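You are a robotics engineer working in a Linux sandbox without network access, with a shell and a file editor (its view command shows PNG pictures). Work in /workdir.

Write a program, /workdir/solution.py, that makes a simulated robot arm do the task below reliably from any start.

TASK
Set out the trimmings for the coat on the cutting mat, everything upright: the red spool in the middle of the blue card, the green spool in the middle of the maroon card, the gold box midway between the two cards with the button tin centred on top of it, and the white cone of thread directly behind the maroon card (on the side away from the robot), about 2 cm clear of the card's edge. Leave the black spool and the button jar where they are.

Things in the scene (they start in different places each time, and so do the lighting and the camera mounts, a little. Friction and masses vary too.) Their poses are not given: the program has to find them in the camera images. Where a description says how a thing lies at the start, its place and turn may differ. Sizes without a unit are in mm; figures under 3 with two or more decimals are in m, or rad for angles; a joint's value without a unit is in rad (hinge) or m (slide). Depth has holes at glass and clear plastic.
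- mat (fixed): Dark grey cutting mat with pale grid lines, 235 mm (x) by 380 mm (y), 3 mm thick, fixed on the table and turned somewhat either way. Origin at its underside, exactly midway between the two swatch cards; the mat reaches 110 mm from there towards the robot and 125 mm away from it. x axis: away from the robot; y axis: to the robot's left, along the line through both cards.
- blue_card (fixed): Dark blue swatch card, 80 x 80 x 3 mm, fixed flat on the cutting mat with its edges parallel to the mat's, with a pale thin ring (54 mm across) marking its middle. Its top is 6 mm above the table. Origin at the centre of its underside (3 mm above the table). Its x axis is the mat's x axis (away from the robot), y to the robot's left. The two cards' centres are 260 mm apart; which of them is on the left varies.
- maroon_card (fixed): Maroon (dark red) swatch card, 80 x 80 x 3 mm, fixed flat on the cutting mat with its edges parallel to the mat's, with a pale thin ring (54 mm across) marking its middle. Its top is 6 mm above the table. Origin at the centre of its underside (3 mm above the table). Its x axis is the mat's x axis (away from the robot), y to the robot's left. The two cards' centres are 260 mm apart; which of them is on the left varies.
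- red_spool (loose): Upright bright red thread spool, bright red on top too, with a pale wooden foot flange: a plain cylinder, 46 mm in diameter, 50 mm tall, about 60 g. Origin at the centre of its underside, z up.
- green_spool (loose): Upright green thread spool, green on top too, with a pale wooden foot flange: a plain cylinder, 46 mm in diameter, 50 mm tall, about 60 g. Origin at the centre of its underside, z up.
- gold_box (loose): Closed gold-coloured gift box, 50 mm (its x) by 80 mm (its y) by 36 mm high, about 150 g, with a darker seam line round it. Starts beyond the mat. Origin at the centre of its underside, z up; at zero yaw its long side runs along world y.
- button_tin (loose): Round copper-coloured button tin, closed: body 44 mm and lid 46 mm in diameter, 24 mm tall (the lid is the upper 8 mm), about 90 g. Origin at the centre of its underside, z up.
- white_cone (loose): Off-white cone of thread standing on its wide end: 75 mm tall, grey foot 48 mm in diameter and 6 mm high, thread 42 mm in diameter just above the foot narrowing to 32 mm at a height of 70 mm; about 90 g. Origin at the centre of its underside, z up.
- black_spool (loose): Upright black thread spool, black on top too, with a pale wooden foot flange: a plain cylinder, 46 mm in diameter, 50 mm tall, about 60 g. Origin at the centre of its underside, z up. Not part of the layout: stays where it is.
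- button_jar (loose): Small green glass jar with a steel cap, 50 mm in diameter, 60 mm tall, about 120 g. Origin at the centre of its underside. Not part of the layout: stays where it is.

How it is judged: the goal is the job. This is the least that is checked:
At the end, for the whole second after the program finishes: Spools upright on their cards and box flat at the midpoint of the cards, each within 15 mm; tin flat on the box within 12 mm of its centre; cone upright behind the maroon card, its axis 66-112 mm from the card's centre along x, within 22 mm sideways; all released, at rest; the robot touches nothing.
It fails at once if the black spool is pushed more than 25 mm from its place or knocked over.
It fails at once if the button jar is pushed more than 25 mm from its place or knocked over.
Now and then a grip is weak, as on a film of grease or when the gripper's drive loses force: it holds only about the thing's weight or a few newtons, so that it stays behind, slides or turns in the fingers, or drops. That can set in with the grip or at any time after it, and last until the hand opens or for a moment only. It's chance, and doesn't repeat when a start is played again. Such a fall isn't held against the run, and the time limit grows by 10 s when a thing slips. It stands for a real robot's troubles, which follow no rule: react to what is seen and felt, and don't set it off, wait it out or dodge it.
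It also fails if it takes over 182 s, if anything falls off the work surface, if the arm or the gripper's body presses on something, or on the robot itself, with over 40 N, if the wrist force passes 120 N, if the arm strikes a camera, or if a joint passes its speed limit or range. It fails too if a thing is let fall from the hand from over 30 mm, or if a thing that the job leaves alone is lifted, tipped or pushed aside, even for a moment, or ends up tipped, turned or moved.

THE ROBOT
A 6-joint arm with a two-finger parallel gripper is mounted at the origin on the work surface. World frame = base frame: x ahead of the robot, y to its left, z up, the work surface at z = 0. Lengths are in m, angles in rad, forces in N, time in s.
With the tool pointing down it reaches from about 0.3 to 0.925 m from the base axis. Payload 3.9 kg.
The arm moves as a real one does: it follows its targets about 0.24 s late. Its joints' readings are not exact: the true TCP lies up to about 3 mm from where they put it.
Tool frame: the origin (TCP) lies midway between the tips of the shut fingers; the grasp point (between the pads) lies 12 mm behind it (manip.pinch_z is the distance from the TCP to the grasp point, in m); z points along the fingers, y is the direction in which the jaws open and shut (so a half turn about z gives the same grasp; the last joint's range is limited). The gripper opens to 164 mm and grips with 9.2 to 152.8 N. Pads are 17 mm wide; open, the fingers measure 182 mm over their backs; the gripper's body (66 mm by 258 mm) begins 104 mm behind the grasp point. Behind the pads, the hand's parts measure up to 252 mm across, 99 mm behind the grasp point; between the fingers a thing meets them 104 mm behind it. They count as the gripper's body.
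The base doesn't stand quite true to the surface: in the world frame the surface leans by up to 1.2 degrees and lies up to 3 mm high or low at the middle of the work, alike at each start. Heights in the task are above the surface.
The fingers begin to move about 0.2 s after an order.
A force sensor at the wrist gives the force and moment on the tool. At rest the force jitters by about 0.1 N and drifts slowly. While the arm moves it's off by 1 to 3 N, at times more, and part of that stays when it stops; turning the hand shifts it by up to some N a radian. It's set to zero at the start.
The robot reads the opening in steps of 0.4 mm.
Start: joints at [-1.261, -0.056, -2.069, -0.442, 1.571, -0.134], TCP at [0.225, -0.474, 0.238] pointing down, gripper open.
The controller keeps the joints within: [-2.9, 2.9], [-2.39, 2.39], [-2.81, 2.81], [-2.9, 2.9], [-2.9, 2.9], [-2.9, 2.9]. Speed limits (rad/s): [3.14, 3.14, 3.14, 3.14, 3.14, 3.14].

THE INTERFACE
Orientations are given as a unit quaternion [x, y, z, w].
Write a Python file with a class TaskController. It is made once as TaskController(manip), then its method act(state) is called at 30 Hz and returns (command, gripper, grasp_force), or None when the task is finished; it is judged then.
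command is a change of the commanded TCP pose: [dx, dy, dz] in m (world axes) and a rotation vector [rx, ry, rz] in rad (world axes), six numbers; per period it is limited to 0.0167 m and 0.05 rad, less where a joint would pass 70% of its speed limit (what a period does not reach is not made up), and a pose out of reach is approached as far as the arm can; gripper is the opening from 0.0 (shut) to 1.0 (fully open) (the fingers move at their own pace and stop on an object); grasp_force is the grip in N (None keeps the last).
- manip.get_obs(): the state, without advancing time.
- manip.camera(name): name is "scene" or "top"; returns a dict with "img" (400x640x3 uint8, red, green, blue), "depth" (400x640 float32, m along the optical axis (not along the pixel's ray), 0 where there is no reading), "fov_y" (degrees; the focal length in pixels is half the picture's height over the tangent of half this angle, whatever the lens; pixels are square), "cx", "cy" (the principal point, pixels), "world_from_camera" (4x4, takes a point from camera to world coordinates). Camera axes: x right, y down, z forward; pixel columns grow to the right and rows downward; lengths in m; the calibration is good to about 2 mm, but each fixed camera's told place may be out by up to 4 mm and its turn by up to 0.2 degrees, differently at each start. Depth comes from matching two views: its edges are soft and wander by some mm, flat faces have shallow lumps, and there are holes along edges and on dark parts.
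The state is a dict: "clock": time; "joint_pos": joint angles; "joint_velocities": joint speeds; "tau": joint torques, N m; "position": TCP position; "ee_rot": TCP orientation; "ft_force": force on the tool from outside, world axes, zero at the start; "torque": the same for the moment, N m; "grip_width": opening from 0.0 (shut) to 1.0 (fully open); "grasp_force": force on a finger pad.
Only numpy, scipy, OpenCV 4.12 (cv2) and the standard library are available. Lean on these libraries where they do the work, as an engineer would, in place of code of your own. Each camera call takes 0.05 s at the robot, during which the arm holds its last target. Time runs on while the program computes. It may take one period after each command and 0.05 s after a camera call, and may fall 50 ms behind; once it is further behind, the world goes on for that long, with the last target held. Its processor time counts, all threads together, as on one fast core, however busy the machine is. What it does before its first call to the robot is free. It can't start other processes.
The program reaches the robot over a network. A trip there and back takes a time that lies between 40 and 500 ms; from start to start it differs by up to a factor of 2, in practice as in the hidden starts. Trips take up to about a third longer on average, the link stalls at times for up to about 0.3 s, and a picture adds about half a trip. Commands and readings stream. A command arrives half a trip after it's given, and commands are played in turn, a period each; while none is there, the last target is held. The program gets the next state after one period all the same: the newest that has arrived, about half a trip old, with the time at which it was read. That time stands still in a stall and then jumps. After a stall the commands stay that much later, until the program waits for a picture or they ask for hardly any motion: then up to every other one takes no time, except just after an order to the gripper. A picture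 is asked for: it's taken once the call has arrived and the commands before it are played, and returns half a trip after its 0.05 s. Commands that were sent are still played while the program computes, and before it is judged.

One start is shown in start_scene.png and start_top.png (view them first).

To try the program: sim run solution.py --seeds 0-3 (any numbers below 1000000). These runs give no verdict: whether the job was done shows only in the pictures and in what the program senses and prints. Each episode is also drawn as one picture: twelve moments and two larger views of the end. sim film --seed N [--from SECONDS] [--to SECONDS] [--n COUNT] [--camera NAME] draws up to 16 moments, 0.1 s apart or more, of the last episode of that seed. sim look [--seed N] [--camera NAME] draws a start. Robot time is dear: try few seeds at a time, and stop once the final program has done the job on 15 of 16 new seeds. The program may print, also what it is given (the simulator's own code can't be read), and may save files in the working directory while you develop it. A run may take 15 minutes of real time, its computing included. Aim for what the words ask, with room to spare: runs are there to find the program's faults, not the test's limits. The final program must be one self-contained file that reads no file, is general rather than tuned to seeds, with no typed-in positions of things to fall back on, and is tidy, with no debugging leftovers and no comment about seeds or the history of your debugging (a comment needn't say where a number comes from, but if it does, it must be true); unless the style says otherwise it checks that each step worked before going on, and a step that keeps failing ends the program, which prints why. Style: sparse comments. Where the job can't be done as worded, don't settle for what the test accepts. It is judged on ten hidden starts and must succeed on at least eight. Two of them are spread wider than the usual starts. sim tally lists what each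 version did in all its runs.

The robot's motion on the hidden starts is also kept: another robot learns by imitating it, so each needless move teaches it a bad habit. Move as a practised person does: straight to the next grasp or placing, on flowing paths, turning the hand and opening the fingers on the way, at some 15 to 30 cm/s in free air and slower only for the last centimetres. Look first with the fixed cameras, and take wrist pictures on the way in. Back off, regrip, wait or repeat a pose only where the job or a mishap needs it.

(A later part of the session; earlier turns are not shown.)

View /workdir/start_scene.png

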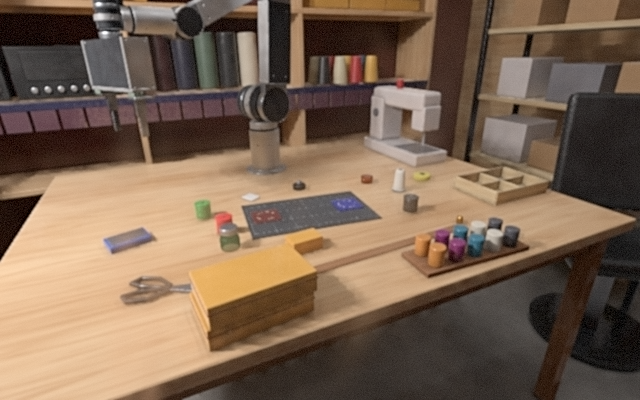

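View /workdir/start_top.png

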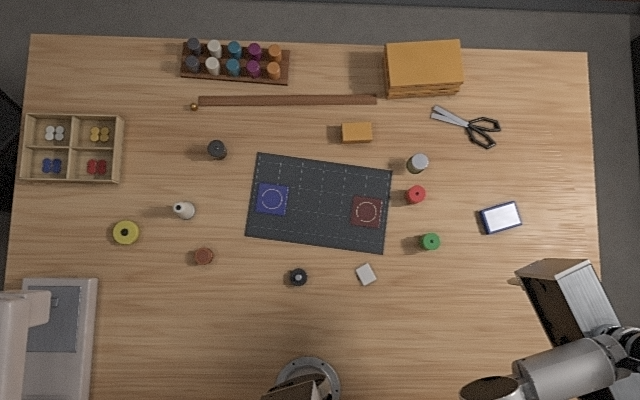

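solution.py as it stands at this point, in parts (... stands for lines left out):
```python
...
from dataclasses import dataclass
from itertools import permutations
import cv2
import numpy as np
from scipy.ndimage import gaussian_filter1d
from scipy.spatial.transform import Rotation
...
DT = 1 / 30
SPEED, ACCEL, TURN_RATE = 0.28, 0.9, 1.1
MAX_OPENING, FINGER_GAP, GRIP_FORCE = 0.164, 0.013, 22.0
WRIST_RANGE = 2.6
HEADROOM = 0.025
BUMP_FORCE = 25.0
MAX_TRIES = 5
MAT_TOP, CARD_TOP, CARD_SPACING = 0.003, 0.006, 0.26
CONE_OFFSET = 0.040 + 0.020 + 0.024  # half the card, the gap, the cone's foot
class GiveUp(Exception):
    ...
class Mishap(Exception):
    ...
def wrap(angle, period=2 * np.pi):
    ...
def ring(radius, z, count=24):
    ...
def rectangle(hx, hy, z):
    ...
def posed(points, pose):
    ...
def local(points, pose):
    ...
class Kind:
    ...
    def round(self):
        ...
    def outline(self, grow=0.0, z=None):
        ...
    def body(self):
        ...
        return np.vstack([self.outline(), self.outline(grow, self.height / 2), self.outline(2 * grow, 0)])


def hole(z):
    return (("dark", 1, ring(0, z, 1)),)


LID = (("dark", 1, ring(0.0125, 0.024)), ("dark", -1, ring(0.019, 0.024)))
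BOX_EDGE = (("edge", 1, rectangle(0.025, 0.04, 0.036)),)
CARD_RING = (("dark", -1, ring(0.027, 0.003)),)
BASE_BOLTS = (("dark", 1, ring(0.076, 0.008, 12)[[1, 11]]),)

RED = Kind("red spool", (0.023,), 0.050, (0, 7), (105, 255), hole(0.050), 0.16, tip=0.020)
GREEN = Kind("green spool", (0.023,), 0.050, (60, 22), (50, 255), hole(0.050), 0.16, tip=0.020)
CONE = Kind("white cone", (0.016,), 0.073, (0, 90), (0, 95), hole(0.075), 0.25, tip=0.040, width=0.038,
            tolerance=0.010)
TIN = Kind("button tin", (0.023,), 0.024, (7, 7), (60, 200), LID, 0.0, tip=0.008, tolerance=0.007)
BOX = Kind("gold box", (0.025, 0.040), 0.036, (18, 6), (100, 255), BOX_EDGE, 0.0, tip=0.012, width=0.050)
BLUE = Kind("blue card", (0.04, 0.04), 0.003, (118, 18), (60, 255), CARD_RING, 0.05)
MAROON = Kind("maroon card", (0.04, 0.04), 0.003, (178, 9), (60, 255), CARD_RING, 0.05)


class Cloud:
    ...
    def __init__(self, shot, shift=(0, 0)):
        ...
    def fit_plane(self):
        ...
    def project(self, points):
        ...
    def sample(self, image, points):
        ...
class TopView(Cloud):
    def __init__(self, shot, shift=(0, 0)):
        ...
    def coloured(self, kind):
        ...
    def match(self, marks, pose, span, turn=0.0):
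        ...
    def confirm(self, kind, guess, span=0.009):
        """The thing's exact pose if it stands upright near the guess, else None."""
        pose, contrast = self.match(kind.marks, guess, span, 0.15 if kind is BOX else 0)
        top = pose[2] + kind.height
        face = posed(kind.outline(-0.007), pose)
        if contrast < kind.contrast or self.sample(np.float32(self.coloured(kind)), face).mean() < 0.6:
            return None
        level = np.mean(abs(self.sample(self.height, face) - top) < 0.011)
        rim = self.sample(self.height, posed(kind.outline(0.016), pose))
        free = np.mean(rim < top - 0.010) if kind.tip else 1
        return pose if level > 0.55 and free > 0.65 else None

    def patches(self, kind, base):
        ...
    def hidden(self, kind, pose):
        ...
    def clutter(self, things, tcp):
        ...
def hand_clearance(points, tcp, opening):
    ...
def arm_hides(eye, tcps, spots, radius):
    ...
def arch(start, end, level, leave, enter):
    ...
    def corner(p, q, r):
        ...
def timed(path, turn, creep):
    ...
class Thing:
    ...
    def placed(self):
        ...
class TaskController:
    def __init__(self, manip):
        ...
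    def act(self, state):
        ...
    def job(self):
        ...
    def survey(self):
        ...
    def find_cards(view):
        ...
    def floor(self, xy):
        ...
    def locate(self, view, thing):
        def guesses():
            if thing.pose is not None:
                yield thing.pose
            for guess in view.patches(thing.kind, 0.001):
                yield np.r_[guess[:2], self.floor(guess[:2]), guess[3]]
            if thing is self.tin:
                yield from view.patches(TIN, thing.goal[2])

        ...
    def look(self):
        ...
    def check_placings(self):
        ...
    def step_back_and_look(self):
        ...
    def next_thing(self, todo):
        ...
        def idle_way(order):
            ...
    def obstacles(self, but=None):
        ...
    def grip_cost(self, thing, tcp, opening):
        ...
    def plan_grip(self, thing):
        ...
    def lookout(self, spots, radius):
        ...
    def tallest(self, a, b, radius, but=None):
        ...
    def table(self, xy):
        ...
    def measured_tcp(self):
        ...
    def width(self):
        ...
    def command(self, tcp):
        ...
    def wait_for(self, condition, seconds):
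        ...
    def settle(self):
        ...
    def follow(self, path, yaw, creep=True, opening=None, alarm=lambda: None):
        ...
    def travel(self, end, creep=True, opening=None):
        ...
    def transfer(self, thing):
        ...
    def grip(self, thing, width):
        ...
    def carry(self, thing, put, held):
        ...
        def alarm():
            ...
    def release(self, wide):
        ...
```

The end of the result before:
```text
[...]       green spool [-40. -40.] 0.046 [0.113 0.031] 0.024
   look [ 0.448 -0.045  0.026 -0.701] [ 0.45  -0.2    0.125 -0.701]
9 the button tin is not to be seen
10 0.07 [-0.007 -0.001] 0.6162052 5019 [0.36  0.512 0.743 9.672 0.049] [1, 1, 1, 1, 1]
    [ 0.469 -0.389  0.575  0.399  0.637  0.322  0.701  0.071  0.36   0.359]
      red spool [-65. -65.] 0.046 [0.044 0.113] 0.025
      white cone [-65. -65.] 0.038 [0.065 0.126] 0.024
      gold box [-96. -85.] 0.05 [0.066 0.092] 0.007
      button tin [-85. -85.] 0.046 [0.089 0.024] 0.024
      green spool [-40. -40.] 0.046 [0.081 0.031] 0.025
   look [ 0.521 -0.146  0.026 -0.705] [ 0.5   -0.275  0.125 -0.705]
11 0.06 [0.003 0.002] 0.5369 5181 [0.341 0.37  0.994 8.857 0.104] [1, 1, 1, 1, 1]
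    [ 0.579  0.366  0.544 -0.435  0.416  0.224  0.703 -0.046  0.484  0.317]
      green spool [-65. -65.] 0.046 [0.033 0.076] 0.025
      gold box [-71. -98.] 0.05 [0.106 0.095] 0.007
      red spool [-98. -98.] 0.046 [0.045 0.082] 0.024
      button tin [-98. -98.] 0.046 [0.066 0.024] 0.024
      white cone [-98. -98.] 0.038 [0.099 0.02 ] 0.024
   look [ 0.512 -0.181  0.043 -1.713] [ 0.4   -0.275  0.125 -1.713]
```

```bash
cd /workdir; cat > t6.py <<'E'
import pickle,numpy as np,solution as S
np.set_printoptions(precision=3,suppress=True,linewidth=200)
for i in range(12):
  D=pickle.load(open(f'data/c{i}.pkl','rb'))
  for c in D['top']:
    v=S.TopView(c)
    for g in v.patches(S.TIN,.001):
        p,sc=v.match(S.LID,g,.009);k=S.TIN
        face=S.posed(k.outline(-.007),p)
        print(i,g[:2],(p-g)[:2]*1000,round(sc,3),v.sample(np.float32(v.coloured(k)),face).mean(),np.mean(abs(v.sample(v.height,face)-.024)<.011),np.mean(v.sample(v.height,S.posed(k.outline(.016),p))<.014))
E
python3 t6.py
```

```text
0 [ 0.584 -0.384] [ 1.  -1.5] 0.267 1.0 1.0 1.0
0 [0.374 0.404] [10.5  4. ] 0.087 1.0 0.125 1.0
0 [ 0.584 -0.386] [1.  0.5] 0.266 1.0 1.0 1.0
0 [0.63  0.331] [10.  2.] 0.114 0.44433594 0.25 1.0
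1 [ 0.536 -0.438] [ 0.5 -0.5] 0.17 1.0 1.0 1.0
1 [0.349 0.326] [10.  2.] 0.074 1.0 0.16666666666666666 1.0
1 [ 0.537 -0.438] [-1.  -0.5] 0.172 1.0 1.0 1.0
2 [0.587 0.383] [ 0.5 -0.5] 0.109 1.0 1.0 1.0
2 [0.587 0.384] [ 0.5 -1. ] 0.109 1.0 1.0 1.0
3 [0.299 0.356] [0.5 1. ] 0.098 1.0 1.0 1.0
3 [0.299 0.357] [0.5 0. ] 0.098 1.0 1.0 1.0
4 [0.553 0.412] [ 1.  -0.5] 0.062 1.0 1.0 1.0
4 [ 0.333 -0.361] [ 9.  -6.5] 0.076 1.0 0.20833333333333334 1.0
4 [0.847 0.322] [-9. -8.] 0.055 0.6563721 0.3333333333333333 0.625
4 [0.554 0.412] [0.5 0. ] 0.07 1.0 1.0 1.0
4 [ 0.331 -0.356] [ -9.5 -10.5] 0.065 1.0 0.25 0.9583333333333334
5 [ 0.401 -0.264] [-0.5 -1. ] 0.071 1.0 1.0 1.0
5 [0.536 0.539] [-6.5  3.5] 0.04 0.91780597 0.3333333333333333 0.8333333333333334
5 [ 0.401 -0.264] [-0.5 -1. ] 0.068 1.0 1.0 1.0
5 [0.549 0.648] [ 1.  10.5] 0.113 0.5307617 0.5416666666666666 0.8333333333333334
5 [0.532 0.542] [-3.   0.5] 0.038 0.7692464 0.25 0.8333333333333334
5 [0.704 0.551] [-10.5  -6. ] 0.114 0.49397787 0.5833333333333334 0.8333333333333334
6 [ 0.413 -0.278] [ 7. -6.] 0.081 0.97957355 0.625 1.0
6 [ 0.412 -0.28 ] [ 8.5 -4.5] 0.082 0.93277997 0.625 1.0
7 [0.613 0.286] [1.5 2. ] 0.106 1.0 1.0 1.0
7 [0.388 0.35 ] [9.  9.5] 0.065 1.0 0.16666666666666666 0.9166666666666666
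7 [0.615 0.287] [0. 1.] 0.11 1.0 1.0 1.0
7 [0.389 0.351] [10.  3.] 0.063 1.0 0.125 1.0
8 [0.534 0.387] [0. 0.] 0.152 1.0 1.0 1.0
8 [0.532 0.387] [ 1. -1.] 0.15 1.0 1.0 1.0
9 [0.473 0.426] [0. 1.] 0.047 1.0 1.0 1.0
9 [0.861 0.169] [0.  5.5] 0.044 0.42456055 0.25 0.6666666666666666
9 [0.473 0.426] [0.  0.5] 0.055 1.0 1.0 1.0
10 [0.365 0.359] [1.  1.5] 0.049 1.0 1.0 1.0
10 [0.363 0.357] [3.  2.5] 0.05 1.0 1.0 1.0
10 [ 0.475 -0.389] [ -6.5 -10.5] 0.054 1.0 0.16666666666666666 1.0
11 [0.48  0.316] [ 1. -2.] 0.104 1.0 1.0 1.0
11 [0.479 0.314] [1. 0.] 0.097 1.0 1.0 1.0
11 [0.576 0.367] [10.5 -4. ] 0.07 1.0 0.20833333333333334 1.0
```

```bash
cd /workdir; python3 - <<'E'
s=open('solution.py').read()
s=s.replace('''LID = (("dark", 1, ring(0.0125, 0.024)), ("dark", -1, ring(0.019, 0.024)))\n''','')
s=s.replace("(60, 200), LID, 0.0,","(60, 200), (), 0.0,")
s=s.replace('''        pose, contrast = self.match(kind.marks, guess, span, 0.15 if kind is BOX else 0)
''','''        pose, contrast = self.match(kind.marks, guess, span, 0.15 * (kind is BOX)) if kind.marks else (guess, 0)
''')
s=s.replace("            if thing.pose is not None:\n                yield thing.pose","            if thing is self.box and thing.pose is not None:\n                yield thing.pose")
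open('solution.py','w').write(s)
E
cat > t6.py <<'E'
import pickle,numpy as np,solution as S
np.set_printoptions(precision=3,suppress=True,linewidth=200)
for k in(S.RED,S.GREEN,S.CONE,S.TIN,S.BOX,S.BLUE,S.MAROON):
 R=[]
 for i in range(12):
  D=pickle.load(open(f'data/c{i}.pkl','rb'))
  for c in D['top']:
    v=S.TopView(c)
    for g in v.patches(k,.001 if k.tip else .003):
        p,sc=v.match(k.marks,g,.009,.15*(k is S.BOX)) if k.marks else (g,0)
        face=S.posed(k.outline(-.007),p)
        r=[i,*g[:2],*((p-g)[:2]*1000),sc,v.sample(np.float32(v.coloured(k)),face).mean(),np.mean(abs(v.sample(v.height,face)-k.height-p[2])<.011),np.mean(v.sample(v.height,S.posed(k.outline(.016),p))<k.height-.01)]
        if v.confirm(k,g) is None: print('  rej',k.name,np.array(r))
        else:R.append(r)
 print(k.name,len(R),np.min(R,0),np.max(R,0))
E
python3 t6.py
cat > dev.py <<'E'
import sys,os,pickle,time,numpy as np
sys.path.insert(0,'/workdir')
import solution as S
np.set_printoptions(precision=4,suppress=True,linewidth=200)
class Rec:
    def __init__(s,m,o):s.m=m;s.o=o
    def camera(s,n):
        c=s.m.camera(n);s.o.shots.append((s.o.state['clock'],n,c));return c
    def __getattr__(s,n):return getattr(s.m,n)
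class TaskController(S.TaskController):
    def __init__(s,m):
        s.shots=[];s.log=[];super().__init__(Rec(m,s))
    def locate(s,v,t):
        r=super().locate(v,t)
        if t.tries: print(f"{s.state['clock']:.1f} see",t.kind.name,r,((t.pose-t.goal)[:3]*1000).round(1),round(np.degrees(S.wrap(t.pose[3]-t.goal[3],np.pi))) if t is s.box else '')
        return r
    def plan_grip(s,t,*a):
        r=super().plan_grip(t,*a);print(f"{s.state['clock']:.1f} go",t.kind.name,r[0][:3].round(3),np.degrees([r[0][3],r[1][3]]).round());return r
    def act(s,st):
        try:r=super().act(st)
        except Exception:
            import traceback;traceback.print_exc(file=sys.stdout);r=None
        s.log.append((st,s.position.copy(),s.tcp.copy(),s.opening))
        if r is None:
            os.makedirs('/workdir/logs',exist_ok=True);n=len(os.listdir('/workdir/logs'))
            pickle.dump((s.log,s.shots),open(f'/workdir/logs/l{n}.pkl','wb'));print('log',n,'shift',s.shift)
        return r
E
sim run dev.py --seeds 0
```

```text
red spool 24 [ 0.     0.332 -0.386 -2.    -5.5    0.3    1.     0.667  1.   ] [11.     0.615  0.4    3.     4.     0.461  1.     1.     1.   ]
green spool 24 [ 0.     0.274 -0.434 -1.    -5.5    0.323  1.     0.75   1.   ] [11.     0.601  0.398  3.5    3.     0.566  1.     1.     1.   ]
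  rej white cone [ 1.     0.393 -0.407  3.5   -5.5    0.587  1.     0.542  1.   ]
white cone 23 [ 0.     0.34  -0.407 -3.5   -4.5    0.47   1.     0.667  1.   ] [11.     0.642  0.325  4.     3.     0.985  1.     1.     1.   ]
  rej button tin [0.    0.374 0.404 0.    0.    0.    1.    0.    1.   ]
  rej button tin [0.    0.63  0.331 0.    0.    0.    0.062 0.    1.   ]
  rej button tin [1.    0.349 0.326 0.    0.    0.    1.    0.    1.   ]
  rej button tin [ 4.     0.333 -0.361  0.     0.     0.     1.     0.     1.   ]
  rej button tin [4.    0.847 0.322 0.    0.    0.    0.745 0.667 0.542]
  rej button tin [ 4.     0.331 -0.356  0.     0.     0.     1.     0.     1.   ]
  rej button tin [5.    0.536 0.539 0.    0.    0.    0.875 0.458 0.875]
  rej button tin [5.    0.549 0.648 0.    0.    0.    0.531 0.625 0.792]
  rej button tin [5.    0.532 0.542 0.    0.    0.    0.794 0.333 0.833]
  rej button tin [5.    0.704 0.551 0.    0.    0.    0.488 0.333 0.75 ]
  rej button tin [7.    0.388 0.35  0.    0.    0.    1.    0.    1.   ]
  rej button tin [7.    0.389 0.351 0.    0.    0.    1.    0.    1.   ]
  rej button tin [9.    0.861 0.169 0.    0.    0.    0.155 0.25  0.583]
  rej button tin [10.     0.475 -0.389  0.     0.     0.     1.     0.     1.   ]
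  rej button tin [11.     0.576  0.367  0.     0.     0.     1.     0.     1.   ]
button tin 24 [ 0.     0.299 -0.438  0.     0.     0.     1.     1.     1.   ] [11.     0.615  0.426  0.     0.     0.     1.     1.     1.   ]
gold box 24 [ 0.     0.644 -0.097 -2.5   -5.     8.392  1.     0.893  1.   ] [11.     0.706  0.124  4.     1.5    9.81   1.     1.     1.   ]
blue card 24 [ 0.     0.423 -0.176 -0.5   -2.     0.12   1.     1.     0.   ] [11.     0.506  0.214  1.     1.     0.196  1.     1.     0.   ]
maroon card 24 [ 0.     0.426 -0.174 -0.5   -2.5    0.116  0.943  1.     0.   ] [11.     0.527  0.257  1.5    0.5    0.181  1.     1.     0.   ]
seed 0: ran (39.43 s, 0.17 s of it while the program computed)
  peaks (forces smoothed over 0.04 s; joint_speed as a share of its limit): {'wrist_N': 6.87, 'joint_speed': 0.27}
  printed:
    0.0 go green spool [ 0.518 -0.296  0.02 ] [-65. -65.]
    6.7 go white cone [0.528 0.304 0.04 ] [-65. -65.]
    8.7 see green spool True [-2.8 -2.5  0. ] 
    11.4 go gold box [0.679 0.008 0.012] [-66. -98.]
    13.4 see white cone True [-0.1 -1.3  0. ] 
    16.1 go red spool [0.368 0.402 0.02 ] [-98. -98.]
    19.0 see gold box True [-2.5  0.   0. ] 0
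    21.4 s: the red spool slipped out of the fingers
    22.7 see red spool True [-79.5 542.6  -6. ] 
    22.7 go red spool [0.366 0.4   0.02 ] [-98. -98.]
    30.0 go button tin [ 0.579 -0.386  0.008] [-98. -98.]
    32.3 see red spool True [-1.4  1.2  0. ] 
    37.6 see red spool True [-1.7  3.2  0. ] 
    37.6 see green spool True [-2.9 -2.1  0. ] 
    37.6 see white cone True [-2.2 -1.6  0. ] 
    37.6 see gold box True [-2.  0.  0.] 1
    37.6 see button tin True [-2.1 -2.3  0. ] 
    All five things are seen in their places.
    log 0 shift [-0.005  -0.0025]
seed 0 drawn, picture: /workdir/pics/film_13_0.png
1 run
```

View /workdir/pics/film_13_0.png

```bash
cd /workdir; cat > lg.py <<'E'
import pickle,sys,numpy as np
np.set_printoptions(precision=1,suppress=True,linewidth=200)
L,sh=pickle.load(open(f'logs/l{sys.argv[1]}.pkl','rb'));a,b=map(float,sys.argv[2:4]);k=int(sys.argv[4]) if len(sys.argv)>4 else 1
for i,(st,p,t,o) in enumerate(L):
    if a<=st['clock']<=b and i%k==0:print(i,f"{st['clock']:.2f} cmd",p*1000,'pos',st['position']*1000,f"open {o*1000:.0f} w {st['grip_width']*164:.1f} gf {st['grasp_force']:.1f}",st['ft_force'])
E
python3 lg.py 0 0 7.5 2; echo; python3 lg.py 0 18.5 23 2
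```

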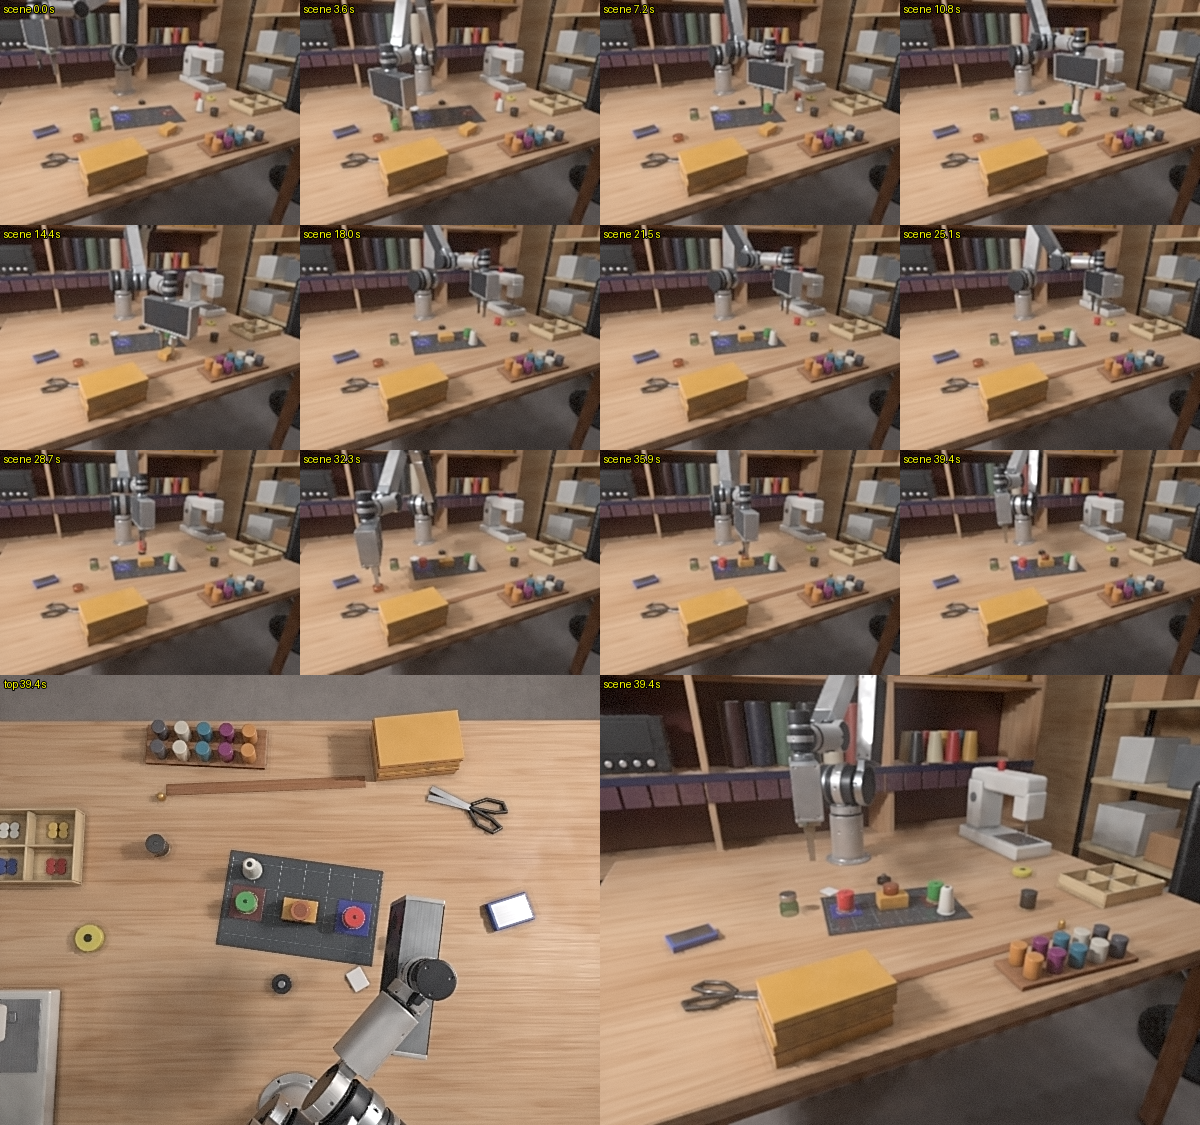

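```text
0 0.00 cmd [ 225.6 -473.8  238.1] pos [ 225.4 -474.   238.2] open 164 w 163.9 gf 0.0 [0. 0. 0.]
2 0.84 cmd [ 227.4 -472.8  237.2] pos [ 225.3 -474.   238.2] open 164 w 163.9 gf 0.0 [ 0.  -0.1 -0.1]
4 0.90 cmd [ 232.1 -469.9  235. ] pos [ 225.3 -474.   238.2] open 164 w 163.9 gf 0.0 [-0.  -0.1  0.1]
6 1.00 cmd [ 240.  -465.1  231.1] pos [ 225.4 -474.   238.2] open 164 w 163.9 gf 0.0 [ 0.  -0.1 -0.1]
8 1.07 cmd [ 251.  -458.4  225.7] pos [ 225.3 -474.   238.2] open 164 w 163.9 gf 0.0 [-0.1 -0.1  0. ]
10 1.12 cmd [ 264.7 -450.   219. ] pos [ 225.3 -474.   238.3] open 164 w 163.9 gf 0.0 [-0.1 -0.1 -0. ]
12 1.18 cmd [ 279.4 -441.1  211.8] pos [ 225.5 -474.1  238.3] open 164 w 163.9 gf 0.0 [-0.5 -0.2 -0.2]
14 1.24 cmd [ 294.2 -432.1  204.6] pos [ 226.6 -474.   238.6] open 72 w 163.9 gf 0.0 [-1.1 -0.5  0.6]
16 1.32 cmd [ 308.9 -423.1  197.4] pos [ 230.3 -472.1  237.3] open 72 w 163.9 gf 0.0 [-2.  -0.6  0.6]
18 1.38 cmd [ 323.7 -414.1  190.2] pos [ 234.2 -469.7  235.3] open 72 w 163.9 gf 0.0 [-1.7  0.3 -0.4]
20 1.48 cmd [ 338.4 -405.1  182.9] pos [ 246.3 -462.3  229. ] open 72 w 163.9 gf 0.0 [-1.4 -0.3  0.6]
22 1.51 cmd [ 353.2 -396.1  175.7] pos [ 251.6 -459.1  226.4] open 72 w 163.9 gf 0.0 [-0.3 -0.1 -0.2]
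24 1.57 cmd [ 367.9 -387.1  168.5] pos [ 263.4 -452.1  220.5] open 72 w 163.9 gf 0.0 [-1.4  0.1  0.2]
26 1.66 cmd [ 382.7 -378.1  161.3] pos [ 279.9 -442.3  212.5] open 72 w 163.5 gf 0.0 [-0.2 -0.1  0.8]
28 1.74 cmd [ 397.4 -369.1  154.1] pos [ 297.4 -431.8  203.9] open 72 w 154.8 gf 0.0 [ 1.1  0.7 -0.1]
30 1.81 cmd [ 412.2 -360.1  146.9] pos [ 310.2 -423.8  197.5] open 72 w 145.6 gf 0.0 [-0.3  1.  -1.3]
32 1.84 cmd [ 426.9 -351.1  139.7] pos [ 316.2 -420.1  194.6] open 72 w 140.4 gf 0.0 [-0.2  0.  -0.4]
34 1.93 cmd [ 441.7 -342.2  132.5] pos [ 331.6 -410.8  187.2] open 72 w 128.1 gf 0.0 [0.8 0.3 0.2]
36 2.00 cmd [ 456.4 -333.2  125.2] pos [ 346.5 -401.8  180.1] open 72 w 117.0 gf 0.0 [-0.5 -0.3  0.2]
38 2.06 cmd [ 471.2 -324.2  118. ] pos [ 358.6 -394.5  174.1] open 72 w 108.2 gf 0.0 [-0.3 -0.   0.1]
40 2.14 cmd [ 485.5 -315.4  109.8] pos [ 376.4 -383.7  165.5] open 72 w 95.9 gf 0.0 [-1.3  1.   0.2]
42 2.18 cmd [ 498.6 -307.5   99.5] pos [ 385.4 -378.3  161.1] open 72 w 89.9 gf 0.0 [-1.5  0.3 -0.5]
44 2.24 cmd [ 508.5 -301.4   87.3] pos [ 398.  -370.4  154.7] open 72 w 81.2 gf 0.0 [ 0.5 -1.   0.7]
46 2.33 cmd [ 514.4 -297.8   75. ] pos [ 415.7 -358.6  145. ] open 72 w 73.6 gf 0.0 [-0.2  1.5  0.2]
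48 2.38 cmd [ 517.  -296.2   63.9] pos [ 426.6 -351.8  139.5] open 72 w 72.4 gf 0.0 [-1.5 -0.2 -0.1]
50 2.46 cmd [ 517.7 -295.8   54.5] pos [ 444.9 -340.6  130.6] open 72 w 72.0 gf 0.0 [-0.6  0.3 -0.6]
52 2.52 cmd [ 517.8 -295.8   46.7] pos [ 459.5 -331.8  123.2] open 72 w 72.0 gf 0.0 [-1.4 -0.2  0.4]
54 2.59 cmd [ 517.8 -295.8   40.3] pos [ 473.7 -323.2  114.9] open 72 w 72.0 gf 0.0 [-0.7  0.2  0.7]
56 2.62 cmd [ 517.8 -295.8   35.1] pos [ 480.4 -319.2  110.4] open 72 w 72.0 gf 0.0 [0.9 0.  0.4]
58 2.73 cmd [ 517.8 -295.8   30.9] pos [ 498.2 -308.1   93.4] open 72 w 72.0 gf 0.0 [ 2.1  1.7 -1.5]
60 2.77 cmd [ 517.8 -295.8   27.4] pos [ 502.3 -305.4   87.9] open 72 w 72.0 gf 0.0 [ 2.3  2.6 -1.3]
62 2.86 cmd [ 517.8 -295.8   25. ] pos [ 510.5 -300.6   73.4] open 72 w 72.0 gf 0.0 [ 0.9  0.2 -0. ]
64 2.89 cmd [ 517.8 -295.8   23.7] pos [ 512.6 -299.6   68.6] open 72 w 72.0 gf 0.0 [ 1.  -0.6  0.4]
66 2.96 cmd [ 517.8 -295.8   23.3] pos [ 515.2 -297.9   59.5] open 72 w 72.0 gf 0.0 [ 0.1  0.5 -0. ]
68 3.08 cmd [ 517.8 -295.8   23.3] pos [ 517.2 -296.5   46.1] open 0 w 72.0 gf 0.0 [ 0.2  1.1 -0.1]
70 3.11 cmd [ 517.8 -295.8   23.3] pos [ 517.4 -296.3   43. ] open 0 w 72.0 gf 0.0 [ 0.8  1.1 -0.8]
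72 3.21 cmd [ 517.8 -295.8   23.3] pos [ 517.8 -296.    35.2] open 0 w 72.0 gf 0.0 [-0.4 -0.4 -0.6]
74 3.27 cmd [ 517.8 -295.8   23.3] pos [ 517.9 -295.9   31.7] open 0 w 72.0 gf 0.0 [0.1 0.1 0. ]
76 3.32 cmd [ 517.8 -295.8   23.3] pos [ 517.9 -295.9   29.3] open 0 w 72.0 gf 0.0 [ 0.2 -0.7 -0.7]
78 3.39 cmd [ 517.8 -295.8   23.3] pos [ 517.9 -295.9   26.8] open 0 w 72.0 gf 0.0 [-0.5 -0.1 -0.2]
80 3.47 cmd [ 517.8 -295.8   23.3] pos [ 517.9 -296.    25.3] open 0 w 72.0 gf 0.0 [-0.6  0.4 -0.2]
82 3.54 cmd [ 517.8 -295.8   23.3] pos [ 518.  -296.    24.6] open 0 w 68.0 gf 0.0 [-0.3  0.3 -0.5]
84 3.59 cmd [ 517.8 -295.8   23.3] pos [ 517.9 -296.    24.3] open 0 w 61.7 gf 0.0 [-0.5  0.5 -0.2]
86 3.65 cmd [ 517.8 -295.8   23.3] pos [ 517.9 -296.    24.1] open 0 w 53.3 gf 0.0 [-0.4  0.2 -0.4]
88 3.73 cmd [ 517.8 -295.8   23.6] pos [ 518.  -296.1   23.9] open 0 w 45.8 gf 22.0 [-0.8  0.9  1.7]
90 3.79 cmd [ 517.8 -295.8   25.9] pos [ 518.  -296.1   23.9] open 0 w 45.8 gf 22.0 [-0.8  0.6  2.4]
92 3.87 cmd [ 517.8 -295.6   31.7] pos [ 518.1 -296.1   23.9] open 0 w 45.8 gf 22.0 [-1.1  0.7  3.1]
94 3.90 cmd [ 517.6 -293.7   41.2] pos [ 518.1 -296.2   24. ] open 0 w 45.8 gf 22.0 [-1.   0.6  3.5]
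96 4.01 cmd [ 517.1 -288.1   51.4] pos [ 518.1 -296.2   23.9] open 0 w 45.8 gf 22.0 [-1.3  1.2  4.9]
98 4.08 cmd [ 516.3 -278.2   59.5] pos [ 518.1 -296.2   24. ] open 0 w 45.8 gf 22.0 [-1.5  1.1  5.1]
100 4.12 cmd [ 515.1 -263.5   64.8] pos [ 518.1 -296.1   23.9] open 0 w 45.8 gf 22.0 [-0.1  0.   2.3]
102 4.21 cmd [ 513.6 -245.5   67. ] pos [ 517.2 -295.5   24.6] open 0 w 45.8 gf 22.0 [ 0.3 -0.1 -2.2]
104 4.27 cmd [ 512.  -227.    67.4] pos [ 516.5 -294.7   27.2] open 0 w 45.8 gf 22.0 [-0.2 -0.8 -2.5]
106 4.33 cmd [ 510.5 -208.4   67.4] pos [ 516.3 -293.3   33.1] open 0 w 45.8 gf 22.0 [-0.8 -0.8 -2.2]
108 4.40 cmd [ 508.9 -189.8   67.5] pos [ 516.9 -290.7   41. ] open 0 w 45.8 gf 22.0 [-1.3 -0.6 -1.6]
110 4.47 cmd [ 507.4 -171.2   67.5] pos [ 517.6 -285.7   49.4] open 0 w 45.8 gf 22.0 [ 0.3 -1.1 -0.8]
112 4.51 cmd [ 505.8 -152.6   67.6] pos [ 517.4 -280.6   53.9] open 0 w 45.8 gf 22.0 [ 0.5 -0.8 -0.3]
114 4.58 cmd [ 504.2 -134.    67.6] pos [ 516.8 -270.2   59.4] open 0 w 45.8 gf 22.0 [ 0.  -1.1 -0.7]
116 4.67 cmd [ 502.7 -115.3   67.6] pos [ 515.2 -249.6   64.3] open 0 w 45.8 gf 22.0 [ 0.2 -2.4  0.1]
118 4.73 cmd [501.1 -96.7  67.7] pos [ 513.7 -235.3   65.5] open 0 w 45.8 gf 22.0 [ 0.6 -1.2  0.2]
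120 4.80 cmd [499.6 -78.1  67.7] pos [ 512.3 -218.2   66.5] open 0 w 45.8 gf 22.0 [-0.6 -1.  -1.4]
122 4.88 cmd [498.  -59.5  67.7] pos [ 510.8 -198.2   67.2] open 0 w 45.8 gf 22.0 [-0.  -1.1 -0.9]
124 4.94 cmd [496.5 -40.9  67.8] pos [ 509.3 -180.    67.5] open 0 w 45.8 gf 22.0 [0.9 0.1 0.2]
126 5.00 cmd [494.9 -22.3  67.8] pos [ 508.1 -164.    67.7] open 0 w 45.8 gf 22.0 [ 0.9 -1.  -0.9]
128 5.03 cmd [493.4  -3.7  67.9] pos [ 507.3 -154.8   67.8] open 0 w 45.8 gf 22.0 [ 0.6 -0.5 -1.6]
130 5.12 cmd [491.8  14.9  67.9] pos [ 505.2 -129.3   67.9] open 0 w 45.8 gf 22.0 [-2.2 -0.3 -2. ]
132 5.21 cmd [490.2  33.5  67.9] pos [ 503.3 -106.1   68. ] open 0 w 45.8 gf 22.0 [ 0.2 -1.5 -1.6]
134 5.28 cmd [488.7  52.   68. ] pos [501.7 -87.6  68. ] open 0 w 45.8 gf 22.0 [-0.2 -1.2 -1.4]
136 5.33 cmd [487.3  69.2  67.6] pos [500.4 -71.3  68.1] open 0 w 45.8 gf 22.0 [-0.  -0.2 -1.5]
138 5.38 cmd [486.1  83.6  65.9] pos [499.2 -57.4  68.1] open 0 w 45.8 gf 22.0 [-0.5  0.6 -1.1]
140 5.46 cmd [485.1  95.   62.9] pos [497.4 -36.5  68.1] open 0 w 45.8 gf 22.0 [-1.1 -0.2 -0.5]
142 5.50 cmd [484.4 103.5  58.5] pos [496.5 -24.9  68.2] open 0 w 45.8 gf 22.0 [-1.3 -0.9 -0.7]
144 5.59 cmd [483.9 109.3  53.2] pos [494.4   0.6  68.2] open 0 w 45.8 gf 22.0 [-1.4  0.9  0.1]
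146 5.67 cmd [483.6 112.5  47.7] pos [492.4  23.7  68.2] open 0 w 45.8 gf 22.0 [0.5 0.3 0. ]
148 5.73 cmd [483.5 114.   42.6] pos [491.   39.4  68.1] open 0 w 45.8 gf 22.0 [ 0.9 -0.2  0.2]
150 5.80 cmd [483.5 114.4  38.2] pos [489.8  56.1  68. ] open 0 w 45.8 gf 22.0 [0.4 0.7 0.2]
152 5.87 cmd [483.5 114.4  34.7] pos [488.6  70.9  66.8] open 0 w 45.8 gf 22.0 [ 0.2 -0.  -0. ]
154 5.93 cmd [483.5 114.4  32.2] pos [487.4  83.5  64.3] open 0 w 45.8 gf 22.0 [1.  1.8 0.8]
156 6.00 cmd [483.5 114.4  30.7] pos [486.4  93.5  60.8] open 0 w 45.8 gf 22.0 [0.8 2.1 0.3]
158 6.08 cmd [483.5 114.4  30.1] pos [485.5 101.9  55.7] open 0 w 45.8 gf 22.0 [-0.3  2.1 -0.4]
160 6.14 cmd [483.5 114.4  30.1] pos [484.8 106.8  50.8] open 72 w 45.8 gf 22.0 [-0.7  1.2 -0.5]
162 6.20 cmd [483.5 114.4  30.1] pos [484.3 109.6  46.5] open 72 w 45.8 gf 22.0 [-0.2  0.6 -0.7]
164 6.26 cmd [483.5 114.4  30.1] pos [484.  111.3  42.6] open 72 w 45.8 gf 22.0 [-1.   0.1 -1.1]
166 6.33 cmd [483.5 114.4  30.1] pos [483.8 112.6  38.7] open 72 w 45.8 gf 22.0 [-0.8  0.1 -0.5]
168 6.40 cmd [483.5 114.4  30.1] pos [483.6 113.3  35.3] open 72 w 45.8 gf 22.0 [-0.3  0.1 -1.6]
170 6.47 cmd [483.5 114.4  30.1] pos [483.5 113.7  33.1] open 72 w 45.8 gf 22.0 [-0.5  0.4 -1. ]
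172 6.53 cmd [483.5 114.4  30.1] pos [483.6 113.9  32.2] open 72 w 45.8 gf 22.0 [-0.5 -0.3 -1.2]
174 6.58 cmd [483.5 114.4  30.1] pos [483.6 114.   31.6] open 72 w 46.5 gf 0.0 [-0.6  0.1 -0.4]
176 6.67 cmd [483.5 114.4  30.4] pos [483.7 114.1  31.1] open 72 w 56.9 gf 0.0 [-0.   0.2 -0.1]
178 6.72 cmd [483.5 114.4  32.7] pos [483.7 114.2  30.9] open 72 w 65.2 gf 0.0 [ 0.1  0.3 -0. ]
180 6.79 cmd [483.5 114.4  38.6] pos [483.7 114.3  30.7] open 72 w 70.4 gf 0.0 [-0.3  0.3 -0.2]
182 6.87 cmd [483.5 114.4  48.6] pos [483.6 114.3  30.6] open 72 w 71.6 gf 0.0 [-0.4  0.4 -0.2]
184 6.93 cmd [483.5 114.6  62.6] pos [483.6 114.3  30.5] open 72 w 72.0 gf 0.0 [-0.3  0.5  0. ]
186 7.01 cmd [483.9 116.4  79.4] pos [483.6 114.3  30.5] open 72 w 72.0 gf 0.0 [-0.4  0.3 -0.1]
188 7.08 cmd [485.1 121.5  94.7] pos [483.6 114.3  30.5] open 72 w 72.0 gf 0.0 [-0.2  0.4 -0.5]
190 7.12 cmd [487.1 129.7 105.9] pos [483.4 114.3  30.8] open 72 w 72.0 gf 0.0 [-0.1  0.7 -0.4]
192 7.20 cmd [489.8 141.4 113.7] pos [482.2 114.2  33.1] open 72 w 72.0 gf 0.0 [-0.7  0.4 -1.8]
194 7.27 cmd [493.4 157.  117.9] pos [482.2 114.2  38.3] open 64 w 72.0 gf 0.0 [-0.7  0.9 -1.8]
196 7.34 cmd [497.6 174.9 119. ] pos [482.5 114.4  47.9] open 64 w 72.0 gf 0.0 [ 1.  -0.8 -1.4]
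198 7.40 cmd [501.9 193.  119. ] pos [483.  115.1  57.9] open 64 w 72.0 gf 0.0 [-0.6 -0.2  0.2]
200 7.47 cmd [506.1 211.2 119. ] pos [484.3 117.7  72.4] open 64 w 72.0 gf 0.0 [-0.8 -0.3  0.2]

510 18.53 cmd [368.3 402.2  32.4] pos [374.8 378.2  86. ] open 72 w 72.0 gf 0.0 [-0.6  1.5  1.9]
512 18.58 cmd [368.3 402.2  29.2] pos [373.  385.2  80.4] open 72 w 72.0 gf 0.0 [-0.6  2.1  0.8]
514 18.62 cmd [368.3 402.2  27.2] pos [372.  388.8  76.3] open 72 w 72.0 gf 0.0 [-0.4  2.7  0.1]
516 18.71 cmd [368.3 402.2  26. ] pos [370.1 395.3  65.7] open 72 w 72.0 gf 0.0 [ 0.1  0.8 -0.3]
518 18.80 cmd [368.3 402.2  25.7] pos [370.  399.2  56.8] open 72 w 72.0 gf 0.0 [0.3 1.4 0.5]
520 18.87 cmd [368.3 402.2  25.6] pos [369.8 400.5  50.5] open 0 w 72.0 gf 0.0 [ 0.1  0.9 -0.8]
522 18.93 cmd [368.3 402.2  25.6] pos [369.5 401.1  44.6] open 0 w 72.0 gf 0.0 [ 0.8  0.6 -1.1]
524 19.38 cmd [368.3 402.2  25.6] pos [368.4 402.2  26.9] open 0 w 68.0 gf 0.0 [-0.1 -0.3 -0.8]
526 19.44 cmd [368.3 402.2  25.6] pos [368.4 402.2  26.5] open 0 w 59.3 gf 0.0 [ 0.2 -0.1 -0.4]
528 19.52 cmd [368.3 402.2  25.6] pos [368.4 402.1  26.3] open 0 w 48.5 gf 0.1 [ 0.7 -0.3  0.3]
530 19.58 cmd [368.3 402.2  27. ] pos [368.5 402.2  26.3] open 0 w 45.8 gf 22.0 [ 0.4 -0.3  1.8]
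532 19.65 cmd [368.3 402.2  30.9] pos [368.5 402.3  26.3] open 0 w 45.8 gf 22.0 [ 0.1 -0.5  2.9]
534 19.73 cmd [368.3 402.   38.7] pos [368.5 402.3  26.2] open 0 w 45.8 gf 22.0 [0.5 0.4 1.3]
536 19.80 cmd [368.5 401.   50.6] pos [368.4 402.2  26.1] open 0 w 45.8 gf 5.6 [0.6 0.3 0.4]
538 19.86 cmd [368.9 398.   66. ] pos [368.4 402.1  26. ] open 0 w 45.8 gf 5.0 [ 0.7 -0.1  0.4]
540 19.93 cmd [369.8 391.7  81.8] pos [368.4 402.1  26. ] open 0 w 45.8 gf 5.0 [0.9 0.5 0. ]
542 20.00 cmd [371.1 382.5  93.9] pos [367.9 401.7  26.4] open 0 w 45.8 gf 5.0 [ 0.7  0.2 -1.4]
544 20.06 cmd [372.8 370.5 101.7] pos [367.2 401.2  28. ] open 0 w 45.8 gf 5.0 [ 0.4 -0.2 -2.8]
546 20.11 cmd [374.9 355.1 105.6] pos [367.  400.9  31.3] open 0 w 45.8 gf 5.0 [ 0.9 -1.3 -2.4]
548 20.20 cmd [377.5 337.1 106.4] pos [367.1 400.5  42.1] open 0 w 45.8 gf 5.0 [-0.   0.2 -1.7]
550 20.23 cmd [380.1 318.7 106.4] pos [367.2 400.1  46. ] open 0 w 45.4 gf 4.9 [-0.9  0.8 -2.1]
552 20.29 cmd [382.5 301.5 106.4] pos [368.  397.6  58. ] open 0 w 29.4 gf 0.0 [ 0.2  1.4 -0. ]
554 20.40 cmd [384.1 289.6 106.3] pos [370.  389.   78.3] open 0 w 4.4 gf 0.0 [-0.2  1.4  0.7]
556 20.44 cmd [385.1 283.  106.3] pos [371.5 384.1  85.5] open 0 w 1.6 gf 0.0 [0.3 2.6 2.3]
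558 20.53 cmd [385.3 281.7 106.3] pos [374.3 368.5  96.7] open 0 w 0.4 gf 0.0 [-0.2  0.8  1.7]
560 20.59 cmd [385.3 281.7 106.3] pos [376.2 355.9 100.9] open 72 w 0.4 gf 0.0 [1.3 0.6 0. ]
562 20.65 cmd [385.3 281.7 106.3] pos [378.1 342.  103.5] open 72 w 0.4 gf 0.0 [ 0.9 -0.7  0.2]
564 20.73 cmd [385.3 281.7 106.3] pos [380.9 322.2 105.5] open 72 w 0.4 gf 0.0 [-0.9 -1.2 -1.2]
566 20.78 cmd [385.3 281.7 106.3] pos [382.2 311.6 106.1] open 72 w 0.4 gf 0.0 [-0.9 -2.7  0.5]
568 20.83 cmd [385.3 281.7 106.3] pos [383.2 302.9 106.3] open 72 w 0.4 gf 0.0 [ 0.4 -2.2  0.5]
570 20.90 cmd [385.3 281.7 106.3] pos [384.  294.4 106.4] open 72 w 0.4 gf 0.0 [ 0.5 -1.8 -1.1]
572 21.00 cmd [385.3 281.7 106.3] pos [384.6 287.2 106.4] open 72 w 1.2 gf 0.0 [-0.  -1.2  0. ]
574 21.06 cmd [385.3 281.7 106.3] pos [384.9 285.1 106.5] open 72 w 6.4 gf 0.0 [ 0.2 -1.1 -0.2]
576 21.13 cmd [385.3 281.7 106.3] pos [385.1 283.4 106.5] open 72 w 16.7 gf 0.0 [ 0.5 -0.1  0. ]
578 21.18 cmd [385.3 281.7 106.3] pos [385.2 282.8 106.5] open 72 w 23.9 gf 0.0 [ 0.2 -0.2  0.2]
580 21.27 cmd [385.3 281.7 106.3] pos [385.2 282.1 106.5] open 72 w 36.2 gf 0.0 [ 0.5 -0.   0.3]
582 21.32 cmd [385.3 281.7 106.3] pos [385.3 281.9 106.5] open 72 w 45.0 gf 0.0 [ 0.3 -0.   0. ]
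584 21.39 cmd [385.3 281.4 106.4] pos [385.3 281.8 106.5] open 72 w 54.9 gf 0.0 [0.2 0.1 0.3]
586 21.44 cmd [385.7 279.2 106.6] pos [385.3 281.7 106.5] open 72 w 62.1 gf 0.0 [0.2 0.3 0.3]
588 21.50 cmd [386.8 273.4 107.3] pos [385.3 281.6 106.6] open 72 w 68.8 gf 0.0 [ 0.3  0.3 -0. ]
590 21.60 cmd [388.7 263.7 108.4] pos [385.3 281.6 106.6] open 72 w 71.6 gf 0.0 [0.5 0.2 0.1]
592 21.65 cmd [391.3 250.  109.9] pos [385.3 281.6 106.6] open 72 w 72.0 gf 0.0 [ 0.4  0.5 -0.1]
594 21.73 cmd [394.6 233.1 111.8] pos [385.3 281.5 106.6] open 72 w 72.0 gf 0.0 [0.4 0.5 0.1]
596 21.79 cmd [398.1 214.9 113.9] pos [385.5 281.  106.7] open 72 w 72.0 gf 0.0 [0.4 1.3 0. ]
598 21.87 cmd [401.6 196.7 115.9] pos [386.  279.2 107. ] open 72 w 72.0 gf 0.0 [0.4 0.5 0.6]
600 21.92 cmd [405.1 178.5 118. ] pos [386.5 277.1 107.4] open 72 w 72.0 gf 0.0 [0.1 1.5 1. ]
602 21.97 cmd [408.6 160.3 120. ] pos [387.2 273.7 107.8] open 72 w 72.0 gf 0.0 [-0.6  2.1  0. ]
604 22.06 cmd [412.1 142.1 122.1] pos [389.3 262.7 108.9] open 72 w 72.0 gf 0.0 [-0.   1.2 -0.1]
606 22.09 cmd [415.6 123.9 124.1] pos [390.4 257.3 109.5] open 72 w 72.0 gf 0.0 [0.  0.8 0.2]
608 22.15 cmd [418.9 106.9 126.1] pos [392.8 246.  110.8] open 72 w 72.0 gf 0.0 [ 0.3  1.3 -1.1]
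610 22.15 cmd [421.5  93.2 127.6] pos [392.8 246.  110.8] open 72 w 72.0 gf 0.0 [ 0.3  1.3 -1.1]
612 22.15 cmd [423.4  83.4 128.7] pos [392.8 246.  110.8] open 72 w 72.0 gf 0.0 [ 0.3  1.3 -1.1]
614 22.39 cmd [424.5  77.5 129.4] pos [404.9 187.3 117.6] open 72 w 72.0 gf 0.0 [ 0.1 -0.8 -0.5]
616 22.45 cmd [424.9  75.3 129.6] pos [407.2 175.  119.1] open 72 w 72.0 gf 0.0 [ 0.8 -1.6  0.3]
618 22.48 cmd [425.   75.  129.7] pos [407.9 170.8 119.5] open 72 w 72.0 gf 0.0 [ 0.4 -2.6 -0.2]
620 22.54 cmd [425.   75.  129.7] pos [409.2 162.2 120.4] open 72 w 72.0 gf 0.0 [-0.   0.7 -0.5]
622 22.66 cmd [425.   75.  129.7] pos [412.2 144.9 122.2] open 72 w 72.0 gf 0.0 [-0.7  1.2  0.2]
```

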